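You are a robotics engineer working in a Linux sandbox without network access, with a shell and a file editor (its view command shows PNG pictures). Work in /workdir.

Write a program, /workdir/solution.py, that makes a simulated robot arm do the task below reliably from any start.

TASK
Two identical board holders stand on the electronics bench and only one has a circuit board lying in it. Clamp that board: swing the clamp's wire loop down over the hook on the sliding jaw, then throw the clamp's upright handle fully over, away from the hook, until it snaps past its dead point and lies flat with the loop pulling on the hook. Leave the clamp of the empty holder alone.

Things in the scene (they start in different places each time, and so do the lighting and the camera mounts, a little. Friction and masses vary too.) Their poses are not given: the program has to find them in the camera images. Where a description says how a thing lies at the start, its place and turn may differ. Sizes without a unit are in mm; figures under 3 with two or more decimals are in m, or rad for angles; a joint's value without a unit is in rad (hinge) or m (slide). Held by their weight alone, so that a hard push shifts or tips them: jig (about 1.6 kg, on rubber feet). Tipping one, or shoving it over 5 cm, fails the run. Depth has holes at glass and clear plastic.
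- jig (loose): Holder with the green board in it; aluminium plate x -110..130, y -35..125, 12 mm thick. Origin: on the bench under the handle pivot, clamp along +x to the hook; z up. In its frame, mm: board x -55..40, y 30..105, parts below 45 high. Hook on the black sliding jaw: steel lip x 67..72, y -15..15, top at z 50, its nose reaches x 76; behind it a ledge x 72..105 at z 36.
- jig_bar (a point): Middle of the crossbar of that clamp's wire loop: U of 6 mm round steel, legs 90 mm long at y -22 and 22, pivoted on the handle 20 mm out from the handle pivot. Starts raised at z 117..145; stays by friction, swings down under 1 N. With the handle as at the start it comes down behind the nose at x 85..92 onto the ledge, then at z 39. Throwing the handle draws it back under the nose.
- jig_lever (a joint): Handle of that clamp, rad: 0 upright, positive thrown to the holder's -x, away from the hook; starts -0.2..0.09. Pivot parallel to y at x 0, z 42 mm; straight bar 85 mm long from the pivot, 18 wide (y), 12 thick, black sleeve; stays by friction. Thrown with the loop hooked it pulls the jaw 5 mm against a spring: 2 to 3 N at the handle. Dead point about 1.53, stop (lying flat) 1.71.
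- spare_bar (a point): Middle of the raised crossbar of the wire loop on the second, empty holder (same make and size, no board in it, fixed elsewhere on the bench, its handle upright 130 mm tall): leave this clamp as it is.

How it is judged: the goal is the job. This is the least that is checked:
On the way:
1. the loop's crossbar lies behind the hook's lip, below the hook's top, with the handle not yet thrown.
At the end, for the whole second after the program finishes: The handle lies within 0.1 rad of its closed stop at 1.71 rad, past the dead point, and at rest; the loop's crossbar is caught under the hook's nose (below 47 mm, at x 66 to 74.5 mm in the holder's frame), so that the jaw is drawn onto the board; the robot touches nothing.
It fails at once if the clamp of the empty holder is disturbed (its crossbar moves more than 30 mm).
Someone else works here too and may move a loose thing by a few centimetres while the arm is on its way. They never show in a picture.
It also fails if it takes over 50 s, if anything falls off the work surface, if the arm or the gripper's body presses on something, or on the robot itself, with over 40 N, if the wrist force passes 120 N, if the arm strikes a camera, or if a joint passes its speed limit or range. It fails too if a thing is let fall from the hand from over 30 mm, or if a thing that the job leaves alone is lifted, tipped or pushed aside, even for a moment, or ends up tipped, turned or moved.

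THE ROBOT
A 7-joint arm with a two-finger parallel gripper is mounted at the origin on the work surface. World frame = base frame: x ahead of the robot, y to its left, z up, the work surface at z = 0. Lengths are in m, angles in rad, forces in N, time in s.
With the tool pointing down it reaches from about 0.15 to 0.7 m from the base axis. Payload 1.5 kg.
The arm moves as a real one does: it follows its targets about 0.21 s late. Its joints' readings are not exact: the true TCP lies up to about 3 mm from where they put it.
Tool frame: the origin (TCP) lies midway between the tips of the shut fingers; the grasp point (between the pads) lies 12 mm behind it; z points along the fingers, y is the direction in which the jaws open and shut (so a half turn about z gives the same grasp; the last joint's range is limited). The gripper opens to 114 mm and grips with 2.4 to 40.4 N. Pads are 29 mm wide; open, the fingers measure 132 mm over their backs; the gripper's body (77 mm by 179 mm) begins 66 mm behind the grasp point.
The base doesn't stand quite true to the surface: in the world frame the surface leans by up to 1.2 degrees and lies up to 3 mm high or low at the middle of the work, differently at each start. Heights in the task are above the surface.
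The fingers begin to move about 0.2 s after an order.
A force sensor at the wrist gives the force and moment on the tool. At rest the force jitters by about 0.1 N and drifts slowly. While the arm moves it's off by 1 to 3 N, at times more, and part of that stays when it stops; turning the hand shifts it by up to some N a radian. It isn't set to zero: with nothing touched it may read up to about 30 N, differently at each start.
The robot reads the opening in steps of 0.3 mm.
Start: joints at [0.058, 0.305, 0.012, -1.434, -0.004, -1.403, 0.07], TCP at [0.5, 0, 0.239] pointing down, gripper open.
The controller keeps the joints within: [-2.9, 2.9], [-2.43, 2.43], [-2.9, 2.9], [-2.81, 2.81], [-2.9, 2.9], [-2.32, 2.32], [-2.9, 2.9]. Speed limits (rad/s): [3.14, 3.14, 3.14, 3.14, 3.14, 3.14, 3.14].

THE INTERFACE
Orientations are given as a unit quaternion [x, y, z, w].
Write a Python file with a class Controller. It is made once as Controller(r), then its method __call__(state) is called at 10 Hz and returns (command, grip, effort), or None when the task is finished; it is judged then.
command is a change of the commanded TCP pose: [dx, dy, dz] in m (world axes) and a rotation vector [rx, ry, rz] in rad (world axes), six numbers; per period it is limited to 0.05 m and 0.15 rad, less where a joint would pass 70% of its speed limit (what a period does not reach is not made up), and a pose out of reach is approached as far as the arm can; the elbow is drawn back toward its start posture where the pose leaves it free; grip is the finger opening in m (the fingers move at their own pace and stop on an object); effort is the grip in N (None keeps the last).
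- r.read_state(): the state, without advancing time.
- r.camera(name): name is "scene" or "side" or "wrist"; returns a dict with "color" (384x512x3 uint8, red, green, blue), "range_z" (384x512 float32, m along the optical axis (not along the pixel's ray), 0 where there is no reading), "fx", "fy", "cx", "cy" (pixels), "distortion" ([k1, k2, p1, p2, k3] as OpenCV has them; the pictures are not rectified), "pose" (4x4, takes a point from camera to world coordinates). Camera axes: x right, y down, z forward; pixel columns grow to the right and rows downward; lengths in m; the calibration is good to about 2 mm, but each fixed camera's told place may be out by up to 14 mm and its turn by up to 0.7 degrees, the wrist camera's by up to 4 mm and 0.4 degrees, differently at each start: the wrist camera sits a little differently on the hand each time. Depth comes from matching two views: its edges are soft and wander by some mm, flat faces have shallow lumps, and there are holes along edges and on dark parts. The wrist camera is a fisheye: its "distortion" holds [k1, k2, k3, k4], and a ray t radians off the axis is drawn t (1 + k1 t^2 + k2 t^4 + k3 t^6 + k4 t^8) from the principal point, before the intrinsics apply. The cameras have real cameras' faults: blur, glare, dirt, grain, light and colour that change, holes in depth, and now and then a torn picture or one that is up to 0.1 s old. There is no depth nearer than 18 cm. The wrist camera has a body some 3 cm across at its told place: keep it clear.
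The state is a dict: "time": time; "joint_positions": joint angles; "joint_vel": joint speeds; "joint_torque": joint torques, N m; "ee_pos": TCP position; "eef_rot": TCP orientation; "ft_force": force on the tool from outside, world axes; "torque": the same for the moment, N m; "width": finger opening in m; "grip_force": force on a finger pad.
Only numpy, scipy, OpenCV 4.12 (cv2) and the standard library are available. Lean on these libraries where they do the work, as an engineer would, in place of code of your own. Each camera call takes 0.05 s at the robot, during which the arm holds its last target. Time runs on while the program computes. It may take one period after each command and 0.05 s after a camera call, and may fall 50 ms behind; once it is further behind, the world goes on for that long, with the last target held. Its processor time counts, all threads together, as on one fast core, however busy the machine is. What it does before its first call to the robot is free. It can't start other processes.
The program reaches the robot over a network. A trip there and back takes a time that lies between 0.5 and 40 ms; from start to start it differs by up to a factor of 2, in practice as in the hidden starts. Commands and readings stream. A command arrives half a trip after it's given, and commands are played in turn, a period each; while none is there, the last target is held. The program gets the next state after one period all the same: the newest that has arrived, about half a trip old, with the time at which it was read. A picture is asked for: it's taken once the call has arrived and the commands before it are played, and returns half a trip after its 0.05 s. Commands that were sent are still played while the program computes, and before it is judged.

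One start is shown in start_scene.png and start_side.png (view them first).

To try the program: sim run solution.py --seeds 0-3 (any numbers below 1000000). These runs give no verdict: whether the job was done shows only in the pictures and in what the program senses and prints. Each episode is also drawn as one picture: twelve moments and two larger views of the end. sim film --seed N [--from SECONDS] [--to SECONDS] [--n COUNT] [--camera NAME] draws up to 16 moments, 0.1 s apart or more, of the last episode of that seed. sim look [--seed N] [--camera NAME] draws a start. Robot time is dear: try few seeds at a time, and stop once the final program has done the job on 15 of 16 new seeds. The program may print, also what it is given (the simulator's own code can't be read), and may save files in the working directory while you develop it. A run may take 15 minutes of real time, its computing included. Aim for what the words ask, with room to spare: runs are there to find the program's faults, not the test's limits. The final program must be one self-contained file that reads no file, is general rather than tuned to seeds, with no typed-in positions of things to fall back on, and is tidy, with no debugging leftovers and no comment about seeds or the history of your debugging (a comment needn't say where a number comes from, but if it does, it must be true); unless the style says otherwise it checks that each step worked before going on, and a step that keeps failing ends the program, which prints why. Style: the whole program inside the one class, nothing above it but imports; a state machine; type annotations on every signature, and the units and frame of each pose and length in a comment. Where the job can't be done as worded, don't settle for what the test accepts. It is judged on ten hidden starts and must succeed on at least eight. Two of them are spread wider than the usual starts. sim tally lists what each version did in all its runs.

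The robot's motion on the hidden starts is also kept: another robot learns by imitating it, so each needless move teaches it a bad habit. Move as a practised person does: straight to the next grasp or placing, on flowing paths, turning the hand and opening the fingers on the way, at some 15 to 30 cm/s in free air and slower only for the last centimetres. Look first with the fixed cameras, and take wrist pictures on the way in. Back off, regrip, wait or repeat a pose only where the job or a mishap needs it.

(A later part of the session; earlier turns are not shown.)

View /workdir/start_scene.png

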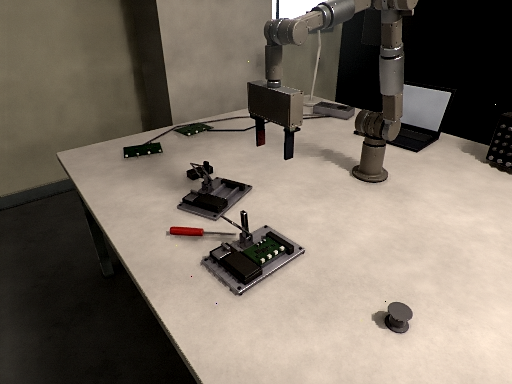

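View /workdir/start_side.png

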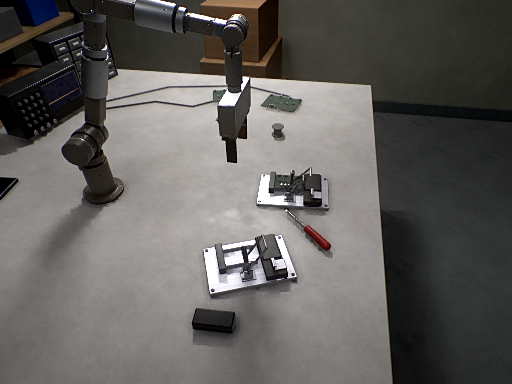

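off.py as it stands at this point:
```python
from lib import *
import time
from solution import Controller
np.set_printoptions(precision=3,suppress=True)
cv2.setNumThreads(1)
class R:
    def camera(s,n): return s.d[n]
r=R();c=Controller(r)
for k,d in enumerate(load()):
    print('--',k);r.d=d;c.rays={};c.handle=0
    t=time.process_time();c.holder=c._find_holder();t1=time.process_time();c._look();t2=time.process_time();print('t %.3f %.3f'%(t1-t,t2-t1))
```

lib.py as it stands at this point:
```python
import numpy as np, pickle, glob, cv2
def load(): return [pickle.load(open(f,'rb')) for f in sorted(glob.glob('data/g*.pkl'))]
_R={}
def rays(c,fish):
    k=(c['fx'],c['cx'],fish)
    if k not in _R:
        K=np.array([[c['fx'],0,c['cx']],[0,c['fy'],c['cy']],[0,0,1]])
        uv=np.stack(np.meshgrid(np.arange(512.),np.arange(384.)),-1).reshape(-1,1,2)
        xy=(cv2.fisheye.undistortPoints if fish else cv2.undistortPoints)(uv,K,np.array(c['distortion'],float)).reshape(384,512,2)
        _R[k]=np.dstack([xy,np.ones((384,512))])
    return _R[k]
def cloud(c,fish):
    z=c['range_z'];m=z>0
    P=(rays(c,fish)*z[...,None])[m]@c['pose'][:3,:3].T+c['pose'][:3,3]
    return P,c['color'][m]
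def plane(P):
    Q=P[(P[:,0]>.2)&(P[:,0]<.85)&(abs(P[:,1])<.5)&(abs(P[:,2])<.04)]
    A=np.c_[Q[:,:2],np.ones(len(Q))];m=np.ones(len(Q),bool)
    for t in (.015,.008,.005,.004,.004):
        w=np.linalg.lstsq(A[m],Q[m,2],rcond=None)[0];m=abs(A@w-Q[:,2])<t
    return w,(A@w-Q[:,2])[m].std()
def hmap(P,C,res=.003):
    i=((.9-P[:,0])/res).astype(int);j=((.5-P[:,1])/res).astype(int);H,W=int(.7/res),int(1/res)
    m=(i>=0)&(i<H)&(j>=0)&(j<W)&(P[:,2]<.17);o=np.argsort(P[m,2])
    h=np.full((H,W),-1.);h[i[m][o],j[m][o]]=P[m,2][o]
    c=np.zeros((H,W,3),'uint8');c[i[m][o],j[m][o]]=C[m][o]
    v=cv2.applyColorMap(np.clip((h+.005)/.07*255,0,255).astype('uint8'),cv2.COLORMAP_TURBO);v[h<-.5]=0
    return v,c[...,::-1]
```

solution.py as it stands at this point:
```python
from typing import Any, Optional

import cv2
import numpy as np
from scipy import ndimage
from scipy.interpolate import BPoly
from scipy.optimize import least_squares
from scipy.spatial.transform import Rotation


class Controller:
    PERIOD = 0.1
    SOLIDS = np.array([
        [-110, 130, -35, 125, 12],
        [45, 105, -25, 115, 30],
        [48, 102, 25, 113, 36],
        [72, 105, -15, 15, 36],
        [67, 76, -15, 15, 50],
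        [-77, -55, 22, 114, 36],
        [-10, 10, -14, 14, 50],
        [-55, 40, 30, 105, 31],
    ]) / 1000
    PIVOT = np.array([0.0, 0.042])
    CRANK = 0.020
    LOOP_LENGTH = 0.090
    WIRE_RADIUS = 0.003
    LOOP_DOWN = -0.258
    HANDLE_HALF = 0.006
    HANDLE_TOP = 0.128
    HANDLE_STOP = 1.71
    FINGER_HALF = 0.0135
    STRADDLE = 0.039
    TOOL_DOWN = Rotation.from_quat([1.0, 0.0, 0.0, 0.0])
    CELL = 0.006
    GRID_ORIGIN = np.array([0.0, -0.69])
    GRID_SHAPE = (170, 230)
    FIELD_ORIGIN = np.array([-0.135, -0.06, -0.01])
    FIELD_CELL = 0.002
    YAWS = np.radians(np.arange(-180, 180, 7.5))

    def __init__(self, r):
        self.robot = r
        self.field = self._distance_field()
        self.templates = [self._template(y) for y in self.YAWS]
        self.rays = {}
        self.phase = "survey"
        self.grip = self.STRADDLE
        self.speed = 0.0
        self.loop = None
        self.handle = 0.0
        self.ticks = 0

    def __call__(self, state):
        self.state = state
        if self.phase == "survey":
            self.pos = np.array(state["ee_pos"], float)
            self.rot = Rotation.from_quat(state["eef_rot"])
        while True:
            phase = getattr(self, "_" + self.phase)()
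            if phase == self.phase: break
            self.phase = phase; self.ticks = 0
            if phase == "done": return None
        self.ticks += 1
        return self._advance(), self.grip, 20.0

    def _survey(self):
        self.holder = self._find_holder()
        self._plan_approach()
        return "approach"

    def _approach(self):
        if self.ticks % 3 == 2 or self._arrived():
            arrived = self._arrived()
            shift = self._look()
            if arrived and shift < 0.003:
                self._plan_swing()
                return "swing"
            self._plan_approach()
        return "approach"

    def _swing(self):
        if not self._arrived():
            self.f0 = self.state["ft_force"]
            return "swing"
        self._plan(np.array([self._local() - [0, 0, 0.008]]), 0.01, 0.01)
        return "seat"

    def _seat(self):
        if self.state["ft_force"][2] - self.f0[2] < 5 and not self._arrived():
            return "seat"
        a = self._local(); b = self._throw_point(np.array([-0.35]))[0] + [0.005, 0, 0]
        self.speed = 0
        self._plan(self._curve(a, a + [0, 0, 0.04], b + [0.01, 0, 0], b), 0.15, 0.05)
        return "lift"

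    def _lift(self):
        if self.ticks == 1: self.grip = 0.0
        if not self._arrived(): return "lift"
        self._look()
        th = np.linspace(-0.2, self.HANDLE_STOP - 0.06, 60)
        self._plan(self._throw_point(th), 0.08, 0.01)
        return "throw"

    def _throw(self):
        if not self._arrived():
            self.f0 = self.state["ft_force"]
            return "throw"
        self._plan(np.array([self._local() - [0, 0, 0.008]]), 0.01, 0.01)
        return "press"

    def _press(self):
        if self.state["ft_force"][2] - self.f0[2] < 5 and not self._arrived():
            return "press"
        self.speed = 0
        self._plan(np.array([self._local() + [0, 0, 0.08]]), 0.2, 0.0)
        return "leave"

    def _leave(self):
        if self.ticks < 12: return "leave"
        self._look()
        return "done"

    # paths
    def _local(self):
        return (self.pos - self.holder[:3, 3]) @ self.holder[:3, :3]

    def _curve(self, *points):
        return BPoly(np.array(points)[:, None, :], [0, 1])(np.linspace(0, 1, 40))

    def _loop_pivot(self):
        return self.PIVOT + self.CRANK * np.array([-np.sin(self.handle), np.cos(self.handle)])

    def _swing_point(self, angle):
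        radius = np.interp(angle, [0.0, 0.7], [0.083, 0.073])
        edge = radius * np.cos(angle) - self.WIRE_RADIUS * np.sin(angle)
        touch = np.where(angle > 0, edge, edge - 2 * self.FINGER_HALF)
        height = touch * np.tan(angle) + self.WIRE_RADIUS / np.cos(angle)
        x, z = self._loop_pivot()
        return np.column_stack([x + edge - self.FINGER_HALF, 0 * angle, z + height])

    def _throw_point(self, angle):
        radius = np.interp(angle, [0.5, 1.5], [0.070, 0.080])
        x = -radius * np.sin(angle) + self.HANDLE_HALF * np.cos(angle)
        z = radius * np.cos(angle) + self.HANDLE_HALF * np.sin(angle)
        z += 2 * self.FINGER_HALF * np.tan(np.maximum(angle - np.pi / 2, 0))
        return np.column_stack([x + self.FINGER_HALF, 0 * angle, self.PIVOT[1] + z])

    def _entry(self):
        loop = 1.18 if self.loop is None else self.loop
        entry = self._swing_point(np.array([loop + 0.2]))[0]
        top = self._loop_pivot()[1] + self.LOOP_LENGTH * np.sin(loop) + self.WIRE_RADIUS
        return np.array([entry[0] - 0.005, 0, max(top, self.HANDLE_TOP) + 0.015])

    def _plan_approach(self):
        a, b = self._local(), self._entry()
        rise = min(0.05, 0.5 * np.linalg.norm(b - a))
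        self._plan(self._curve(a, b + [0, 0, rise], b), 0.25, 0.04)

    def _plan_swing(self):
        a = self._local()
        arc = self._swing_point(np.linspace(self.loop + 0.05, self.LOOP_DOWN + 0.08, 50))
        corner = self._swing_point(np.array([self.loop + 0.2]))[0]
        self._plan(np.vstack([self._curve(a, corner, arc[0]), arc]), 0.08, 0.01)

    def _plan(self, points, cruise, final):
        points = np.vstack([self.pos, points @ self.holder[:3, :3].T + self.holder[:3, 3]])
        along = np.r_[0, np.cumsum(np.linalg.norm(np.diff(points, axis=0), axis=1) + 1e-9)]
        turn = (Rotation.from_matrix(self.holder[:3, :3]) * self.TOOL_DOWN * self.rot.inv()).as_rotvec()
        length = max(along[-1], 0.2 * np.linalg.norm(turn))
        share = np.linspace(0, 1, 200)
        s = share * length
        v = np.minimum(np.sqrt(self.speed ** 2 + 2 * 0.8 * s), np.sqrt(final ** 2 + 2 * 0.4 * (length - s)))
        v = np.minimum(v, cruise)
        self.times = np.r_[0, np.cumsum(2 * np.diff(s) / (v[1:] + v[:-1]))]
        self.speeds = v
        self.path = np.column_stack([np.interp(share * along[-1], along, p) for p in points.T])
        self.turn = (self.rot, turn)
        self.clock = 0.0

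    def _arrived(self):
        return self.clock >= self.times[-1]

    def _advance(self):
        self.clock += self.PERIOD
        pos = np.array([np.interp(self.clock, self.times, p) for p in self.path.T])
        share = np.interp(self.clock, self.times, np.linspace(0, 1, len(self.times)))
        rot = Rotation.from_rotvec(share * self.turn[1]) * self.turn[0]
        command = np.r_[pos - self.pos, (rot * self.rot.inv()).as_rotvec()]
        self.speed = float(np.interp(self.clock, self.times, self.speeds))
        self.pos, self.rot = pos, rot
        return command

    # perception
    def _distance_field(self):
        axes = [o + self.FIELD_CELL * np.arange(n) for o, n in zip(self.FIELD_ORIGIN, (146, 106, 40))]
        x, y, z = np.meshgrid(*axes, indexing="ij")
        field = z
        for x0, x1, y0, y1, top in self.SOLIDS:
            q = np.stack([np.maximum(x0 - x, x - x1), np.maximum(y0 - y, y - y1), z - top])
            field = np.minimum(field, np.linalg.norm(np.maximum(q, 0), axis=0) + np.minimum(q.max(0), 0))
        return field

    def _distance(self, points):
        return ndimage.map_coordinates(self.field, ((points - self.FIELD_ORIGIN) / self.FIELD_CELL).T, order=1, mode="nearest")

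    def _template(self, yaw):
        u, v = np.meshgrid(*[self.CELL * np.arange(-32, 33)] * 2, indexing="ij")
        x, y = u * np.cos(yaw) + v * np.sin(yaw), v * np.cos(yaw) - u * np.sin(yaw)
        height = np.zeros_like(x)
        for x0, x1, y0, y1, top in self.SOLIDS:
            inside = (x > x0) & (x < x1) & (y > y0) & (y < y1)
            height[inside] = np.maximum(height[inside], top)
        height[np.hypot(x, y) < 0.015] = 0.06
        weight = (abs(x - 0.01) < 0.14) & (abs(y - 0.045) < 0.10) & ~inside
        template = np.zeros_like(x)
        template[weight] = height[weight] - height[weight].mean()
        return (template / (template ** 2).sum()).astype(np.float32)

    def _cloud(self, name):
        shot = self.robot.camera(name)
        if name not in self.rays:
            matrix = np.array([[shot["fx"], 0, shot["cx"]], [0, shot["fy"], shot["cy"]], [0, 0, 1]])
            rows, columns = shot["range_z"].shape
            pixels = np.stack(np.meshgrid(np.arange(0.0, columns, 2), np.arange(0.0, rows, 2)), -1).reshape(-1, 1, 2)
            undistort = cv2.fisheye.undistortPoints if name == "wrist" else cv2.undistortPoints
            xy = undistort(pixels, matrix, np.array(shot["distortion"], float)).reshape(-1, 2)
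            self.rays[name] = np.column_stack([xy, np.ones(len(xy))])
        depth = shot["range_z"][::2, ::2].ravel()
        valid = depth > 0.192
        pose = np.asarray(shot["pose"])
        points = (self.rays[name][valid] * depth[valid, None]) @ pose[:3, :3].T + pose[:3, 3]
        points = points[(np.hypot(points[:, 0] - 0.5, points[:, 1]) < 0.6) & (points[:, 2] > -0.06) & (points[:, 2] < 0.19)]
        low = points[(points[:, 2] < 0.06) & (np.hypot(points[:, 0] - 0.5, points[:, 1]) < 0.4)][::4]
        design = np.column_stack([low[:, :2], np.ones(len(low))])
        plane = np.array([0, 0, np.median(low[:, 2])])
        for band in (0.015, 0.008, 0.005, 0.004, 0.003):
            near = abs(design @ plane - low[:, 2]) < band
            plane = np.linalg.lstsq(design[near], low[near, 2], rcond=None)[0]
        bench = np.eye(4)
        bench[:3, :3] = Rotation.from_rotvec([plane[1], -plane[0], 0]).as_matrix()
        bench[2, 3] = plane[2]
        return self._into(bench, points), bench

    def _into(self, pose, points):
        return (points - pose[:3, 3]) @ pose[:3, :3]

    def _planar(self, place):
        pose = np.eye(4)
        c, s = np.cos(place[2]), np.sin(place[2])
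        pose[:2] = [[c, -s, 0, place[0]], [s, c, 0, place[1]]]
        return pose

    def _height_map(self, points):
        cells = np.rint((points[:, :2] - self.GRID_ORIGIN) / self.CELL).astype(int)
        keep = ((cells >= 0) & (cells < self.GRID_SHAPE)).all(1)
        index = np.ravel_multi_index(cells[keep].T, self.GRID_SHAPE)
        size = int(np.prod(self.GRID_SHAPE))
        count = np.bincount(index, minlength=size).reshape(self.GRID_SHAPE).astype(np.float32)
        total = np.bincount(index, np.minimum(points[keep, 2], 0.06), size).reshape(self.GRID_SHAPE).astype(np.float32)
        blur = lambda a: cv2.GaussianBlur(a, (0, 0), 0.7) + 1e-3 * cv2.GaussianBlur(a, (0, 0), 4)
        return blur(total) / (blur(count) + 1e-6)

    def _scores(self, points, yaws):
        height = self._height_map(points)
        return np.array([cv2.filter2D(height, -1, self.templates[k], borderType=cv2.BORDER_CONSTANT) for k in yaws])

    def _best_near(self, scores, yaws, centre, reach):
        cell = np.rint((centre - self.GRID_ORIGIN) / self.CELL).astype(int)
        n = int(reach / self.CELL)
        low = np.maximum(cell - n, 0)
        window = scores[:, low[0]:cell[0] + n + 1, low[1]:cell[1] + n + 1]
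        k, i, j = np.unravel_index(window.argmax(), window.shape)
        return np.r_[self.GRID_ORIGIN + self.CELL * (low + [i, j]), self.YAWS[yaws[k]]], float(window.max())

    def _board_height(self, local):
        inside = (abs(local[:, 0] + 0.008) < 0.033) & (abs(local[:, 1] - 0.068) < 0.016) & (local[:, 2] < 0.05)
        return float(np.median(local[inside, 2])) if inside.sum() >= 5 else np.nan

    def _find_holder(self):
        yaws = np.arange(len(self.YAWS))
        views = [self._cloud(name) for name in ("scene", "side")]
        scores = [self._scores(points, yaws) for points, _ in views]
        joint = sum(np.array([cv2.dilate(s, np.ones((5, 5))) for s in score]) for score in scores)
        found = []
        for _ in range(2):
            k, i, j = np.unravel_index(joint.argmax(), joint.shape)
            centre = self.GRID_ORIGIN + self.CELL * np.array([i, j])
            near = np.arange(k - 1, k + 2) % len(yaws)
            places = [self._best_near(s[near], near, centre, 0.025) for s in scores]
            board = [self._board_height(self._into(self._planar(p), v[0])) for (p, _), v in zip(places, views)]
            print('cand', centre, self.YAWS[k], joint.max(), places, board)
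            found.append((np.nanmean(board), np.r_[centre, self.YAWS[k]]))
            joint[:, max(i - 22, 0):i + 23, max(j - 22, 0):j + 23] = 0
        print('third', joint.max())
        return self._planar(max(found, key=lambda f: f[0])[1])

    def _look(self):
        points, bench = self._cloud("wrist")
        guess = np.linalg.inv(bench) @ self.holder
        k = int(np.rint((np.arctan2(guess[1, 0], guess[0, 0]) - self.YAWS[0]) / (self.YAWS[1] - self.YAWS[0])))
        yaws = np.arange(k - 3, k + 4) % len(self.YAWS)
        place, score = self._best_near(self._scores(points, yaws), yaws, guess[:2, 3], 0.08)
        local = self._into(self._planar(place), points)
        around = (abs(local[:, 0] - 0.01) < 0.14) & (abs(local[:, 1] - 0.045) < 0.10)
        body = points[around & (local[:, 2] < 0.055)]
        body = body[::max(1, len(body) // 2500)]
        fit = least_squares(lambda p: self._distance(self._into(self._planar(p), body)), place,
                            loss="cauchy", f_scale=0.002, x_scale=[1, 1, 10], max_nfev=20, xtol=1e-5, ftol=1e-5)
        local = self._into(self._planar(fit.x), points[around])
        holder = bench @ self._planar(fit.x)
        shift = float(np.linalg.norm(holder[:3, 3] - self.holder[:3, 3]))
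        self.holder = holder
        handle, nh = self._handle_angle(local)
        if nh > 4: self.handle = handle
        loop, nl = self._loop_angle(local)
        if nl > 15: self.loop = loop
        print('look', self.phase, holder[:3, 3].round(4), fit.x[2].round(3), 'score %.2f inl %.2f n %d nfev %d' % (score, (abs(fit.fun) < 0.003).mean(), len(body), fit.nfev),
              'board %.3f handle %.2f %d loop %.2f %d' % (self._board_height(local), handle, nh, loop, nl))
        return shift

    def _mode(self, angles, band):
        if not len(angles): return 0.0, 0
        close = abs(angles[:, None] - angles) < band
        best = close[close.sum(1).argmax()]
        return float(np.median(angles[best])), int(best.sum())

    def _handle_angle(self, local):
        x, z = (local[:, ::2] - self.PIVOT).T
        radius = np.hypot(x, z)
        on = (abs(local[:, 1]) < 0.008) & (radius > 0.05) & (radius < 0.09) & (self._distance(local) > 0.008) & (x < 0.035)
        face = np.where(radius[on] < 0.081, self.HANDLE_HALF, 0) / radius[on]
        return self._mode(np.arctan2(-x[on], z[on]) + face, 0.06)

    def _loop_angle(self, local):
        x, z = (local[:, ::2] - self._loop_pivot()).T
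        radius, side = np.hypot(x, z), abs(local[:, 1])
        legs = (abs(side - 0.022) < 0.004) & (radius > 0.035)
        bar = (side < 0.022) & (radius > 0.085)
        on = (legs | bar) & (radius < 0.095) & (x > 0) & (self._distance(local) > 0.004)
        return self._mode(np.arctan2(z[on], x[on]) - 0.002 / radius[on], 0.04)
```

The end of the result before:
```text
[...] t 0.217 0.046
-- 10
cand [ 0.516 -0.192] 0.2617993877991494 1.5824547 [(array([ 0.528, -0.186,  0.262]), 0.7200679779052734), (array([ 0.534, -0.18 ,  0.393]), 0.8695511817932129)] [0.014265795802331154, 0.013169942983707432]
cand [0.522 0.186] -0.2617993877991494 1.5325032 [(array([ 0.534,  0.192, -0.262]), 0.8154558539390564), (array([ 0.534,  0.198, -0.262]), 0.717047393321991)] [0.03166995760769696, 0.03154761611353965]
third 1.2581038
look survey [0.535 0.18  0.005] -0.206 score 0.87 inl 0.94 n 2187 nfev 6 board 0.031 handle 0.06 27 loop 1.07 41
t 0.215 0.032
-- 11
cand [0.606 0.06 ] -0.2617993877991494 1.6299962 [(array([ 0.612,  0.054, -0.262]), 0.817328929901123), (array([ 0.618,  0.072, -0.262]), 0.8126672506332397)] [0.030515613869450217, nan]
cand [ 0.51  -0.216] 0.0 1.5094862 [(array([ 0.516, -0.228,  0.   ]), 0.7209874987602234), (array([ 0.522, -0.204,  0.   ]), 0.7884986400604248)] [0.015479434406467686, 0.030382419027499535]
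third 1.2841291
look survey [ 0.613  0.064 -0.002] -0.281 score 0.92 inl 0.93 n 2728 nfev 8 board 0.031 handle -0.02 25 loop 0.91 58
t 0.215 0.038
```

```bash
cd /workdir; python3 - <<'E'
s=open('solution.py').read()
s=s.replace("points = points[(np.hypot(points[:, 0] - 0.5, points[:, 1]) < 0.6) &","points = points[(np.hypot(points[:, 0], points[:, 1]) > 0.13) & (np.hypot(points[:, 0] - 0.5, points[:, 1]) < 0.6) &")
s=s.replace('for name in ("scene", "side")]','for name in ("scene", "side", "wrist")]')
s=s.replace("float(np.median(local[inside, 2]))","float(np.percentile(local[inside, 2], 20))")
s=s.replace("print('cand', centre, self.YAWS[k], joint.max(), places, board)","print('cand', centre, self.YAWS[k].round(2), joint.max(), np.round([p[1] for p in places],2), np.round(board,3))")
open('solution.py','w').write(s)
E
OPENBLAS_NUM_THREADS=1 python3 off.py | grep -v look
cat > mkdev.py <<'E'
s=open('solution.py').read().replace('class Controller','class Base').replace('Controller.','Base.')
s+='''
import pickle, time, os
class Rec:
    def __init__(s,r,log): s.r=r; s.log=log
    def read_state(s): return s.r.read_state()
    def camera(s,n):
        c=s.r.camera(n); s.log['cam'].append((n,c,len(s.log['st'])-1)); return c
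class Controller(Base):
    def __init__(s,r):
        s.log={'cam':[],'st':[]}; super().__init__(Rec(r,s.log))
    def __call__(s,st):
        e=dict(st); s.log['st'].append(e); t=time.process_time()
        try: out=super().__call__(st)
        except Exception:
            import traceback; print(traceback.format_exc()); out=None
        e.update(cpu=time.process_time()-t,phase=s.phase,pos=s.pos.copy(),holder=getattr(s,'holder',np.eye(4)).copy(),loop=s.loop,handle=s.handle)
        if out is None:
            f='data/r%d.pkl'%(len([x for x in os.listdir('data') if x[0]=='r'])+100); print(f,'t=%.1f'%st['time']); pickle.dump(s.log,open(f,'wb'))
        return out
'''
open('dev.py','w').write(s)
E
cat > tr.py <<'E'
import pickle,sys,numpy as np
np.set_printoptions(precision=1,suppress=True,linewidth=200,formatter={'float':'{:6.1f}'.format})
L=pickle.load(open('data/r%s.pkl'%sys.argv[1],'rb'));H=L['st'][-1]['holder'];f0=L['st'][0]['ft_force']
cams=[c[2] for c in L['cam']]
for i,e in enumerate(L['st']):
    l=lambda p:(p-H[:3,3])@H[:3,:3]*1000
    print('%5.2f %-9s'%(e['time'],e['phase']),l(e['pos']),l(e['ee_pos']),(e['ft_force']-f0)@H[:3,:3],'w%.0f cpu%.0f'%(e['width']*1000,e['cpu']*1000),'*'*cams.count(i))
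E
python3 mkdev.py; sim run dev.py --seeds 4-4; python3 tr.py 100
```

```text
-- 0
cand [ 0.594 -0.192] 0.13 2.428162 [0.72 0.83 0.88] [0.014 0.013 0.011]
cand [0.582 0.18 ] -0.26 2.4003363 [0.79 0.77 0.85] [0.031 0.027 0.03 ]
third 1.4879103
t 0.338 0.029
-- 1
cand [0.54  0.216] -0.26 2.418072 [0.8  0.74 0.87] [0.01  0.014 0.012]
cand [ 0.444 -0.102] 0.26 2.2766354 [0.67 0.8  0.81] [0.026 0.032 0.03 ]
third 1.6272466
t 0.326 0.032
-- 2
cand [ 0.57  -0.192] -0.26 2.4118426 [0.71 0.81 0.9 ] [0.013 0.022 0.011]
cand [0.444 0.048] -0.26 2.403151 [0.74 0.78 0.89] [0.03  0.031 0.03 ]
third 1.5884367
t 0.320 0.033
-- 3
cand [ 0.408 -0.162] 0.0 2.3811789 [0.76 0.8  0.83] [0.029   nan 0.031]
cand [0.558 0.138] 0.0 2.3685417 [0.79 0.69 0.9 ] [0.013 0.014 0.011]
third 1.4282588
t 0.323 0.033
-- 4
cand [0.528 0.078] -0.26 2.4791994 [0.82 0.74 0.92] [0.029 0.032 0.03 ]
cand [ 0.534 -0.192] -0.13 2.3818145 [0.73 0.8  0.86] [0.014 0.022 0.011]
third 1.5588353
t 0.319 0.030
-- 5
cand [0.552 0.15 ] -0.39 2.4450881 [0.81 0.73 0.91] [0.012 0.013 0.012]
cand [ 0.57  -0.336] -0.13 2.3111858 [0.69 0.83 0.79] [0.03  0.031 0.03 ]
third 1.46998
t 0.321 0.032
-- 6
cand [ 0.558 -0.18 ] -0.13 2.4226441 [0.74 0.8  0.88] [0.03  0.036 0.03 ]
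cand [0.528 0.204] 0.26 2.3493762 [0.78 0.72 0.85] [0.011 0.015 0.011]
third 1.4855967
t 0.323 0.037
-- 7
cand [ 0.6   -0.198] -0.26 2.4716356 [0.75 0.84 0.88] [0.011 0.024 0.011]
cand [0.534 0.174] 0.0 2.4183784 [0.8  0.69 0.93] [0.029 0.029 0.03 ]
third 1.4031396
t 0.320 0.032
-- 8
cand [0.558 0.168] 0.13 2.4568033 [0.8  0.78 0.89] [0.029 0.029 0.03 ]
cand [ 0.576 -0.198] -0.26 2.3522303 [0.7  0.77 0.88] [0.012 0.025 0.011]
third 1.5665597
t 0.325 0.031
-- 9
cand [0.57  0.156] 0.52 2.5110235 [0.76 0.87 0.88] [0.01  0.012 0.011]
cand [ 0.582 -0.18 ] 0.13 2.4492712 [0.75 0.83 0.89] [0.028 0.027 0.03 ]
third 1.6319933
t 0.321 0.040
-- 10
cand [ 0.522 -0.192] 0.26 2.4065647 [0.72 0.87 0.82] [0.012 0.011 0.011]
cand [0.522 0.186] -0.26 2.406443 [0.82 0.72 0.87] [0.031 0.03  0.03 ]
third 1.5071557
t 0.320 0.030
-- 11
cand [0.606 0.06 ] -0.26 2.5470548 [0.82 0.81 0.92] [0.029   nan 0.03 ]
cand [ 0.51  -0.216] 0.0 2.3405635 [0.72 0.79 0.83] [0.013 0.028 0.011]
third 1.4848024
t 0.317 0.033
seed 4: ran (10.17 s, 0.2 s of it while the program computed)
  peaks (forces smoothed over 0.04 s; joint_speed as a share of its limit): {'wrist_N': 10.43, 'joint_speed': 0.21}
  printed:
    cand [0.528 0.078] -0.26 2.4791994 [0.82 0.74 0.92] [0.029 0.032 0.03 ]
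    cand [ 0.534 -0.192] -0.13 2.3818145 [0.73 0.8  0.86] [0.014 0.022 0.011]
    third 1.5588353
    look approach [0.5408 0.0905 0.0018] -0.247 score 0.91 inl 0.95 n 2710 nfev 6 board 0.030 handle -0.06 22 loop 0.96 52
    look approach [0.5413 0.0905 0.0018] -0.242 score 0.90 inl 0.94 n 2865 nfev 6 board 0.030 handle -0.05 35 loop 0.97 57
    look approach [0.542  0.0899 0.0015] -0.244 score 0.84 inl 0.94 n 2761 nfev 6 board 0.030 handle -0.05 48 loop 0.97 77
    look approach [0.5419 0.0894 0.0015] -0.241 score 0.83 inl 0.95 n 2917 nfev 8 board 0.030 handle -0.05 62 loop 0.97 96
    look lift [0.5413 0.0887 0.0015] -0.24 score 0.79 inl 0.94 n 3772 nfev 8 board 0.030 handle 0.00 0 loop -0.25 131
    look leave [0.539  0.091  0.0015] -0.251 score 0.85 inl 0.88 n 2796 nfev 7 board 0.030 handle 1.71 80 loop 0.01 89
    data/r100.pkl t=8.8
seed 4 drawn, picture: /workdir/pics/film_13_4.png
1 run
 0.00 approach  [ -18.2  -92.8  235.0] [ -18.2  -96.6  236.2] [   0.0    0.0    0.0] w114 cpu337 ***
 0.48 approach  [ -18.1  -81.5  231.1] [ -18.2  -96.6  236.3] [   0.1    0.1   -0.0] w114 cpu0 
 0.58 approach  [ -11.8  -63.6  224.5] [ -18.2  -96.6  236.4] [   0.1   -0.5   -0.1] w114 cpu42 *
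 0.75 approach  [  -4.3  -42.2  214.3] [ -18.8  -88.3  235.5] [  -0.6    0.3    0.1] w101 cpu0 
 0.85 approach  [   2.3  -23.7  201.5] [ -15.9  -81.0  232.3] [  -0.5    0.0    0.2] w90 cpu0 
 0.95 approach  [   6.8  -10.8  187.8] [ -10.6  -67.0  226.2] [   0.2   -0.3   -0.7] w79 cpu39 *
 1.12 approach  [   9.3   -3.5  174.5] [  -1.4  -34.2  211.1] [  -0.1    2.8    0.2] w60 cpu0 
 1.22 approach  [  10.4   -0.5  163.5] [   2.1  -24.6  202.4] [  -0.0    0.0    0.4] w49 cpu0 
 1.32 approach  [  11.3   -0.2  156.1] [   6.3  -14.7  191.1] [  -0.0    0.9   -0.5] w40 cpu46 *
 1.48 approach  [  11.3   -0.2  154.3] [  10.6   -1.4  175.7] [  -0.2    1.6   -1.2] w39 cpu0 
 1.57 swing     [  13.0   -0.3  147.6] [  11.6   -0.3  167.6] [  -0.2    0.5   -0.0] w39 cpu45 *
 1.74 swing     [  15.6   -0.4  140.0] [  11.9   -1.3  158.4] [  -0.4    0.5   -0.2] w39 cpu0 
 1.84 swing     [  19.2   -0.6  132.9] [  12.6   -1.5  154.2] [  -0.0    0.8    0.4] w39 cpu0 
 1.94 swing     [  24.5   -0.6  126.9] [  13.7   -1.0  148.1] [  -0.5    0.4    0.6] w39 cpu0 
 2.04 swing     [  31.3   -0.5  122.8] [  16.0   -1.4  141.2] [  -0.5    0.6    0.4] w39 cpu0 
 2.14 swing     [  37.7   -0.5  118.0] [  19.5   -2.4  134.2] [  -0.8    1.7    0.4] w39 cpu0 
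 2.24 swing     [  43.6   -0.4  112.5] [  22.4   -4.7  127.0] [  -0.8    0.4   -0.2] w39 cpu0 
 2.34 swing     [  49.6   -0.3  107.3] [  28.4   -4.9  122.4] [  -0.5    0.8    0.2] w39 cpu0 
 2.44 swing     [  55.3   -0.3  101.7] [  35.6   -4.3  117.9] [  -0.5    0.5    0.3] w39 cpu0 
 2.54 swing     [  60.3   -0.2   95.5] [  42.3   -3.6  113.1] [  -0.9    0.5    0.3] w39 cpu0 
 2.64 swing     [  64.7   -0.2   88.8] [  48.6   -3.0  107.9] [  -0.7    0.6    0.9] w39 cpu0 
 2.74 swing     [  68.4   -0.2   81.7] [  55.3   -2.2  102.3] [  -0.7    0.9    0.3] w39 cpu0 
 2.84 swing     [  71.3   -0.1   74.2] [  60.3   -2.0   96.2] [  -0.3    1.1    0.1] w39 cpu0 
 2.94 swing     [  73.4   -0.1   66.5] [  64.5   -2.0   89.6] [  -0.5    1.8    0.3] w39 cpu0 
 3.04 swing     [  73.6   -0.1   59.2] [  68.0   -2.2   82.6] [  -0.3    0.6   -0.5] w39 cpu0 
 3.14 swing     [  73.0   -0.1   55.5] [  71.0   -2.4   75.2] [  -0.6    1.2    0.5] w39 cpu0 
 3.24 swing     [  73.0   -0.1   55.1] [  74.0   -2.4   68.7] [  -0.2    1.0   -0.5] w39 cpu1 
 3.34 seat      [  73.0   -0.1   54.1] [  75.8   -3.0   63.4] [   0.4    0.1    0.3] w39 cpu0 
 3.44 seat      [  73.0   -0.1   53.1] [  74.9   -2.4   59.2] [   0.3    0.7    0.0] w39 cpu0 
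 3.54 seat      [  73.0   -0.1   52.1] [  74.3   -2.2   56.9] [  -0.4    0.9    0.0] w39 cpu0 
 3.64 seat      [  73.0   -0.1   51.1] [  73.9   -2.3   55.3] [  -0.3    1.2   -0.2] w39 cpu0 
 3.74 seat      [  73.0   -0.1   50.1] [  73.7   -2.3   54.0] [  -0.3    0.8    0.1] w39 cpu1 
 3.84 seat      [  73.0   -0.1   49.1] [  73.5   -2.3   52.8] [  -0.6    0.7    0.4] w39 cpu0 
 3.94 seat      [  73.0   -0.1   48.1] [  73.5   -2.2   52.1] [  -0.5    0.6    1.3] w39 cpu0 
 4.04 seat      [  73.0   -0.1   47.1] [  73.5   -2.2   51.5] [  -0.5    0.5    2.5] w39 cpu0 
 4.14 seat      [  73.0   -0.1   47.1] [  73.5   -2.2   50.9] [  -0.4    0.6    4.3] w39 cpu0 
 4.24 lift      [  72.9   -0.1   51.1] [  73.4   -2.2   50.4] [  -0.3    0.5    6.2] w39 cpu0 
 4.34 lift      [  72.3   -0.1   63.0] [  73.4   -2.3   50.3] [  -0.2    0.7    6.8] w39 cpu0 
 4.44 lift      [  70.1   -0.1   77.9] [  73.4   -2.3   50.3] [  -0.1    0.6    6.8] w39 cpu0 
 4.54 lift      [  65.7   -0.2   92.0] [  73.0   -2.4   51.0] [   1.6    1.6    0.8] w39 cpu0 
 4.64 lift      [  59.3   -0.3  101.9] [  66.3   -4.5   57.4] [  -0.8    0.5   -0.9] w33 cpu0 
 4.74 lift      [  52.5   -0.3  105.6] [  68.2   -3.3   71.5] [   1.5    0.9   -0.3] w22 cpu0 
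 4.84 lift      [  51.4   -0.3  105.7] [  64.9   -3.7   86.3] [   0.3    0.7    1.1] w11 cpu0 
 4.94 throw     [  44.1   -0.8  107.5] [  61.9   -1.3   98.4] [  -0.2    0.8    0.5] w2 cpu52 *
 5.11 throw     [  36.4   -1.2  109.3] [  53.3    0.8  105.1] [  -0.6    0.8   -0.3] w0 cpu0 
 5.21 throw     [  28.6   -1.3  111.2] [  49.3    0.7  106.1] [   0.3    0.8   -0.5] w0 cpu0 
 5.31 throw     [  20.6   -1.4  112.1] [  43.9   -1.8  107.7] [  -0.2    0.9    0.1] w0 cpu0 
 5.41 throw     [  12.7   -1.5  112.2] [  37.7   -4.3  109.5] [  -0.3    0.7   -0.3] w0 cpu0 
 5.51 throw     [   4.7   -1.6  111.3] [  30.3   -4.9  111.1] [  -0.2    0.8   -0.0] w0 cpu0 
 5.61 throw     [  -3.1   -1.7  109.5] [  23.1   -4.3  112.0] [   1.3    0.8   -0.3] w0 cpu0 
 5.71 throw     [ -10.6   -1.7  106.9] [  14.9   -4.3  112.2] [   1.2    0.3    0.2] w0 cpu0 
 5.81 throw     [ -18.2   -1.8  104.3] [   6.7   -4.2  111.4] [   1.3    0.3    0.1] w0 cpu0 
 5.91 throw     [ -25.5   -1.9  101.0] [  -1.3   -4.1  109.7] [   0.8   -0.1   -0.6] w0 cpu0 
 6.01 throw     [ -32.4   -2.0   96.9] [  -9.1   -3.8  107.4] [   1.1   -0.2   -0.3] w0 cpu0 
 6.11 throw     [ -38.7   -2.1   92.1] [ -16.8   -3.5  104.7] [   0.7    0.6   -0.3] w0 cpu0 
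 6.21 throw     [ -44.6   -2.1   86.6] [ -24.0   -3.3  101.4] [   1.0    1.2   -0.1] w0 cpu0 
 6.31 throw     [ -49.8   -2.2   80.5] [ -29.9   -3.3   97.7] [   1.9    0.4   -0.0] w0 cpu0 
 6.41 throw     [ -54.3   -2.2   73.9] [ -36.1   -3.5   93.1] [   3.1    1.1    0.4] w0 cpu0 
 6.51 throw     [ -58.1   -2.3   66.9] [ -42.2   -3.7   87.7] [   2.4    1.3    0.4] w0 cpu0 
 6.61 throw     [ -61.2   -2.3   59.6] [ -47.9   -3.8   81.6] [   2.1    0.9    1.0] w0 cpu0 
 6.71 throw     [ -63.4   -2.3   51.9] [ -53.1   -4.0   75.0] [   1.6    0.7    0.9] w0 cpu0 
 6.81 throw     [ -63.9   -2.3   45.8] [ -57.2   -4.1   69.0] [   0.5    1.0    0.5] w0 cpu0 
 6.91 throw     [ -64.0   -2.3   43.8] [ -60.1   -4.0   62.8] [   1.1    1.2    1.2] w0 cpu0 
 7.01 press     [ -64.0   -2.3   42.8] [ -62.6   -4.0   55.4] [   0.8    0.9    0.7] w0 cpu0 
 7.11 press     [ -64.0   -2.3   41.8] [ -64.0   -4.1   49.5] [  -0.2    0.7    0.1] w0 cpu0 
 7.21 press     [ -64.0   -2.3   40.8] [ -64.4   -4.1   46.0] [  -0.2    0.5    0.2] w0 cpu0 
 7.31 press     [ -64.0   -2.3   39.8] [ -64.5   -4.3   43.7] [   0.1    0.8    0.3] w0 cpu0 
 7.41 press     [ -64.0   -2.3   38.8] [ -64.3   -4.4   42.4] [  -0.6    0.8    1.8] w0 cpu0 
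 7.51 press     [ -64.0   -2.3   37.8] [ -64.3   -4.4   42.2] [  -0.6    0.6    4.8] w0 cpu0 
 7.61 leave     [ -64.0   -2.3   41.8] [ -64.3   -4.4   42.0] [  -1.6    0.4    8.6] w0 cpu0 
 7.71 leave     [ -64.0   -2.3   53.8] [ -64.3   -4.3   41.9] [  -2.2   -0.2   10.7] w0 cpu0 
 7.81 leave     [ -64.0   -2.3   72.7] [ -64.3   -4.3   41.9] [  -1.5    0.2    9.7] w0 cpu0 
 7.91 leave     [ -64.0   -2.3   89.7] [ -64.9   -4.5   42.8] [   0.9    2.1   -0.7] w0 cpu0 
 8.01 leave     [ -64.0   -2.3  102.7] [ -69.2   -7.4   51.6] [  -1.5    0.5   -0.5] w0 cpu0 
 8.11 leave     [ -64.0   -2.3  111.7] [ -65.7   -5.8   66.7] [   0.3    0.8   -0.5] w0 cpu0 
 8.21 leave     [ -64.0   -2.3  116.7] [ -65.9   -5.4   81.6] [   0.3    0.4    0.1] w0 cpu0 
 8.31 leave     [ -64.0   -2.3  117.8] [ -65.8   -5.1   94.2] [   0.1    1.2    0.4] w0 cpu0 
 8.41 leave     [ -64.0   -2.3  117.8] [ -65.4   -4.7  104.6] [  -1.4    0.3    0.2] w0 cpu0 
 8.51 leave     [ -64.0   -2.3  117.8] [ -64.8   -4.3  111.4] [  -1.2    0.7   -0.1] w0 cpu0 
 8.61 leave     [ -64.0   -2.3  117.8] [ -64.6   -4.2  114.9] [  -0.4    0.4   -0.0] w0 cpu0 
 8.71 leave     [ -64.0   -2.3  117.8] [ -64.3   -4.3  116.5] [  -0.4    0.7    0.1] w0 cpu0 
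 8.81 done      [ -64.0   -2.3  117.8] [ -64.2   -4.4  117.3] [  -0.4    0.5    0.0] w0 cpu42 *
```

View /workdir/pics/film_13_4.png

```bash
cd /workdir; cat > wv.py <<'E'
import pickle,sys,numpy as np,cv2
L=pickle.load(open('data/r%s.pkl'%sys.argv[1],'rb'));W=[c[1] for c in L['cam'] if c[0]=='wrist'][-4:]
def f(c):
    im=c['color'][60:300,136:376,::-1].astype(float);im=(255*(im/im.max())**.7).astype('uint8')
    z=c['range_z'][60:300,136:376];v=cv2.applyColorMap(np.clip((z-.17)/.2*255,0,255).astype('uint8'),cv2.COLORMAP_TURBO);v[z==0]=0
    return cv2.resize(cv2.vconcat([im,v]),None,fx=2,fy=2,interpolation=cv2.INTER_CUBIC)
cv2.imwrite('z.png',cv2.hconcat([f(c) for c in W]))
E
python3 wv.py 100
```

View /workdir/z.png

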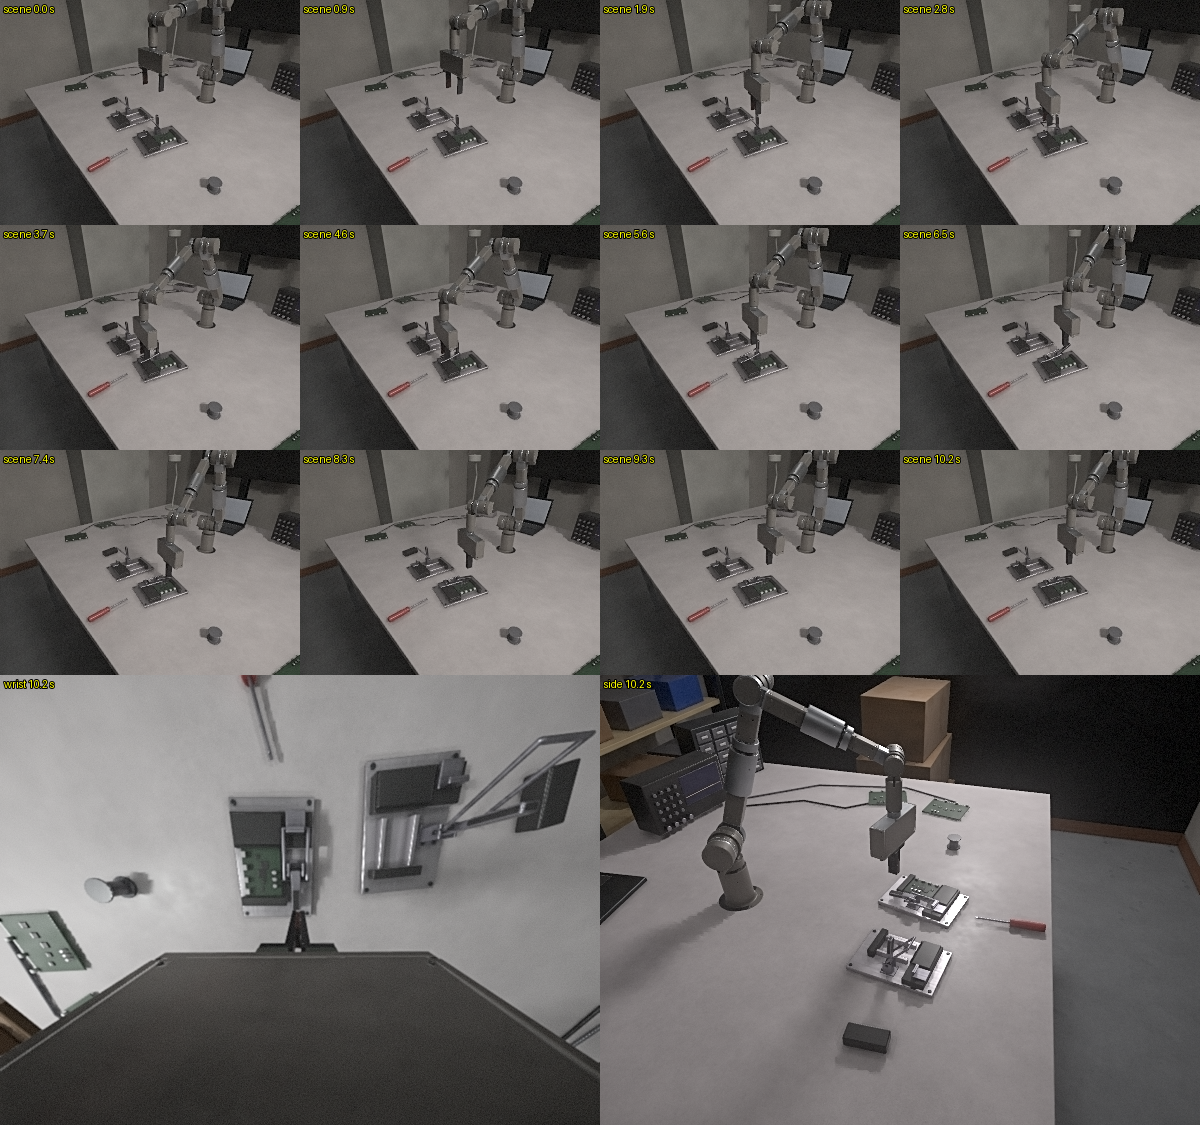

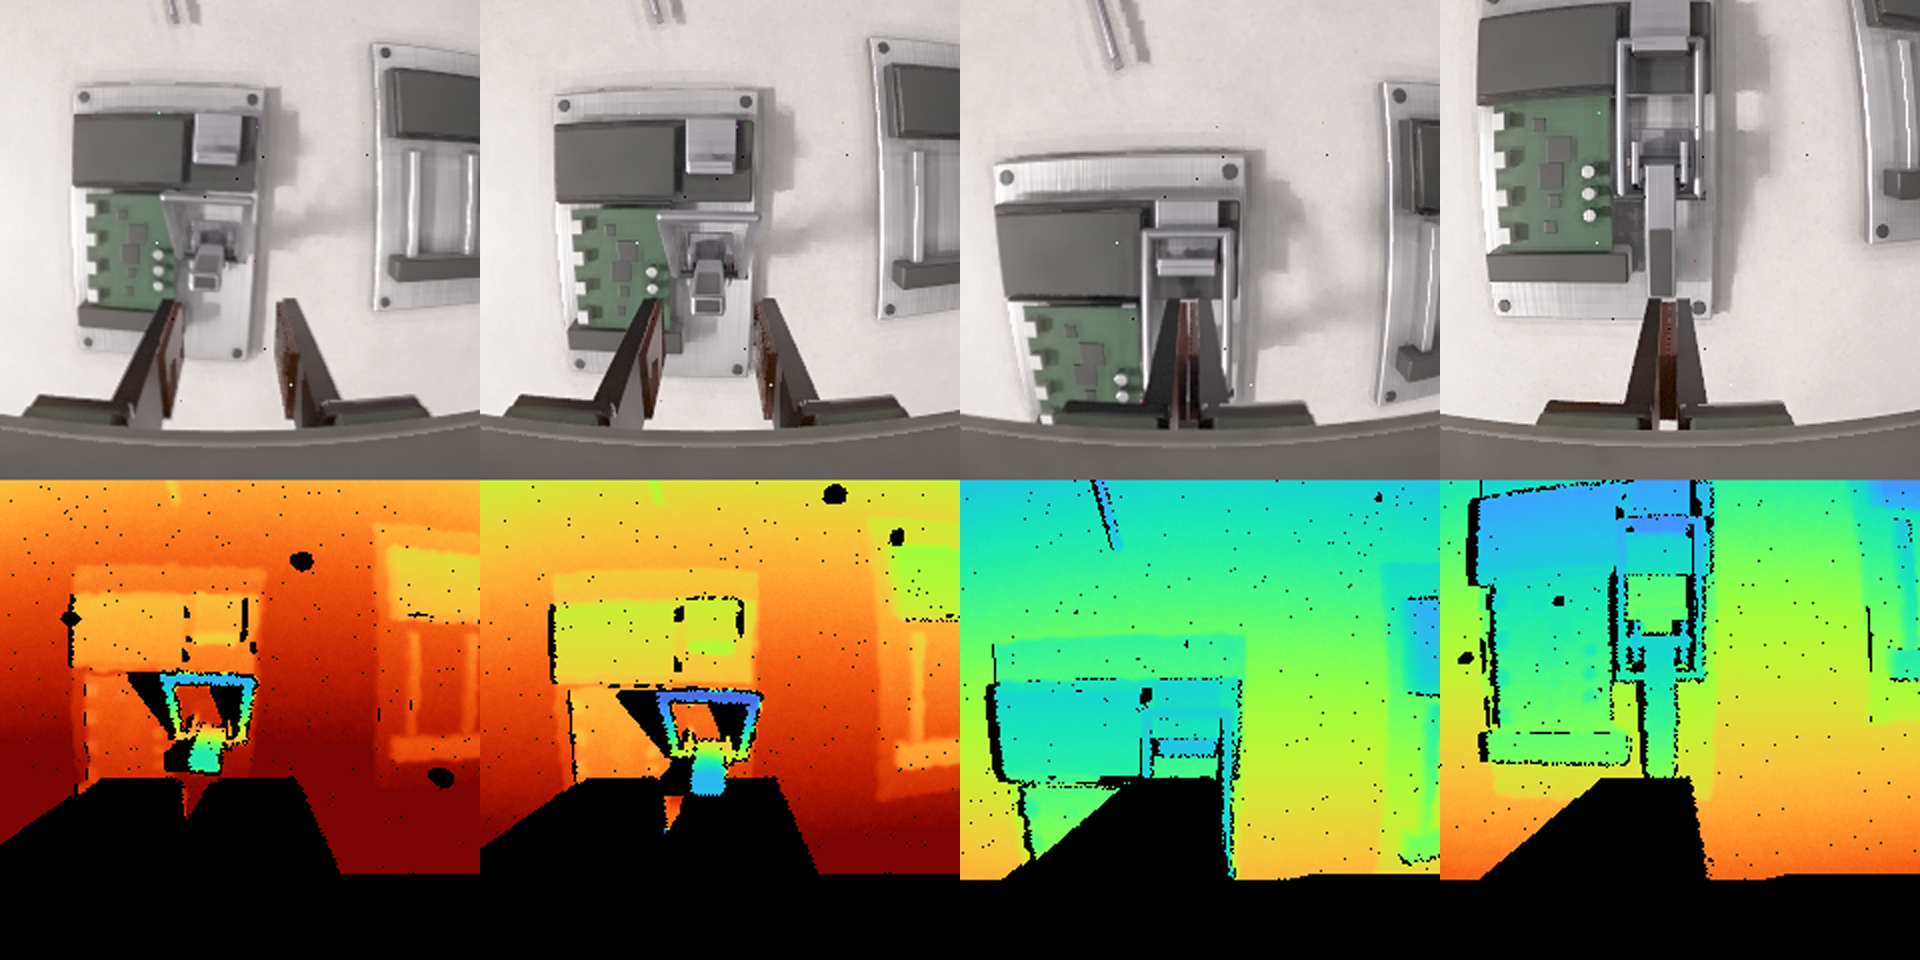

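```bash
cd /workdir; cat > cal.py <<'E'
from lib import *
from scipy.spatial.transform import Rotation as R
import sys,time
def cal(c,s):
    r=R.from_quat(s['eef_rot']);T=c['pose'];K=np.array([[c['fx'],0,c['cx']],[0,c['fy'],c['cy']],[0,0,1]])
    st=.0005
    y,z=np.meshgrid(s['width']/2+st*np.arange(-44,48),st*np.arange(-70,16))
    out=[]
    for side in(1,-1):
        P=r.apply(np.c_[np.full(y.size,.0135),side*y.ravel(),z.ravel()])+s['ee_pos']
        uv=cv2.fisheye.projectPoints(((P-T[:3,3])@T[:3,:3])[None],np.zeros(3),np.zeros(3),K,c['distortion'])[0].reshape(*y.shape,2).astype('f')
        g=cv2.GaussianBlur(np.log(cv2.remap(c['color'][...,1],uv,None,cv2.INTER_LINEAR).astype('f')+10),(0,0),1.5)
        out.append(cv2.Sobel(g,cv2.CV_32F,1,0))
    m=cv2.matchTemplate(out[0],out[1][:,24:-24],cv2.TM_CCOEFF_NORMED)[0]
    return (m.argmax()-24)*st/2,m.max(),np.hstack(out)
if __name__=='__main__':
  ims=[]
  for k,d in enumerate(load()):
    t=time.time();a,b,im=cal(d['wrist'],d['st']);print(k,round(a*1000,2),round(b,2),round(time.time()-t,4));ims.append(np.clip(128+im*100,0,255).astype('uint8'))
  cv2.imwrite('z.png',cv2.resize(cv2.vconcat([cv2.hconcat(ims[i:i+4]) for i in(0,4,8)]),None,fx=2,fy=2))
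E
python3 cal.py
```

View /workdir/z.png

```text
0 1.75 0.92 0.006
1 -1.75 0.81 0.0028
2 1.0 0.73 0.0025
3 0.75 0.62 0.0025
4 0.75 0.93 0.0025
5 1.5 0.87 0.0024
6 -0.25 0.94 0.0024
7 2.0 0.87 0.0024
8 -0.5 0.78 0.0024
9 2.75 0.95 0.0025
10 -1.75 0.72 0.0024
11 2.75 0.84 0.0024
```

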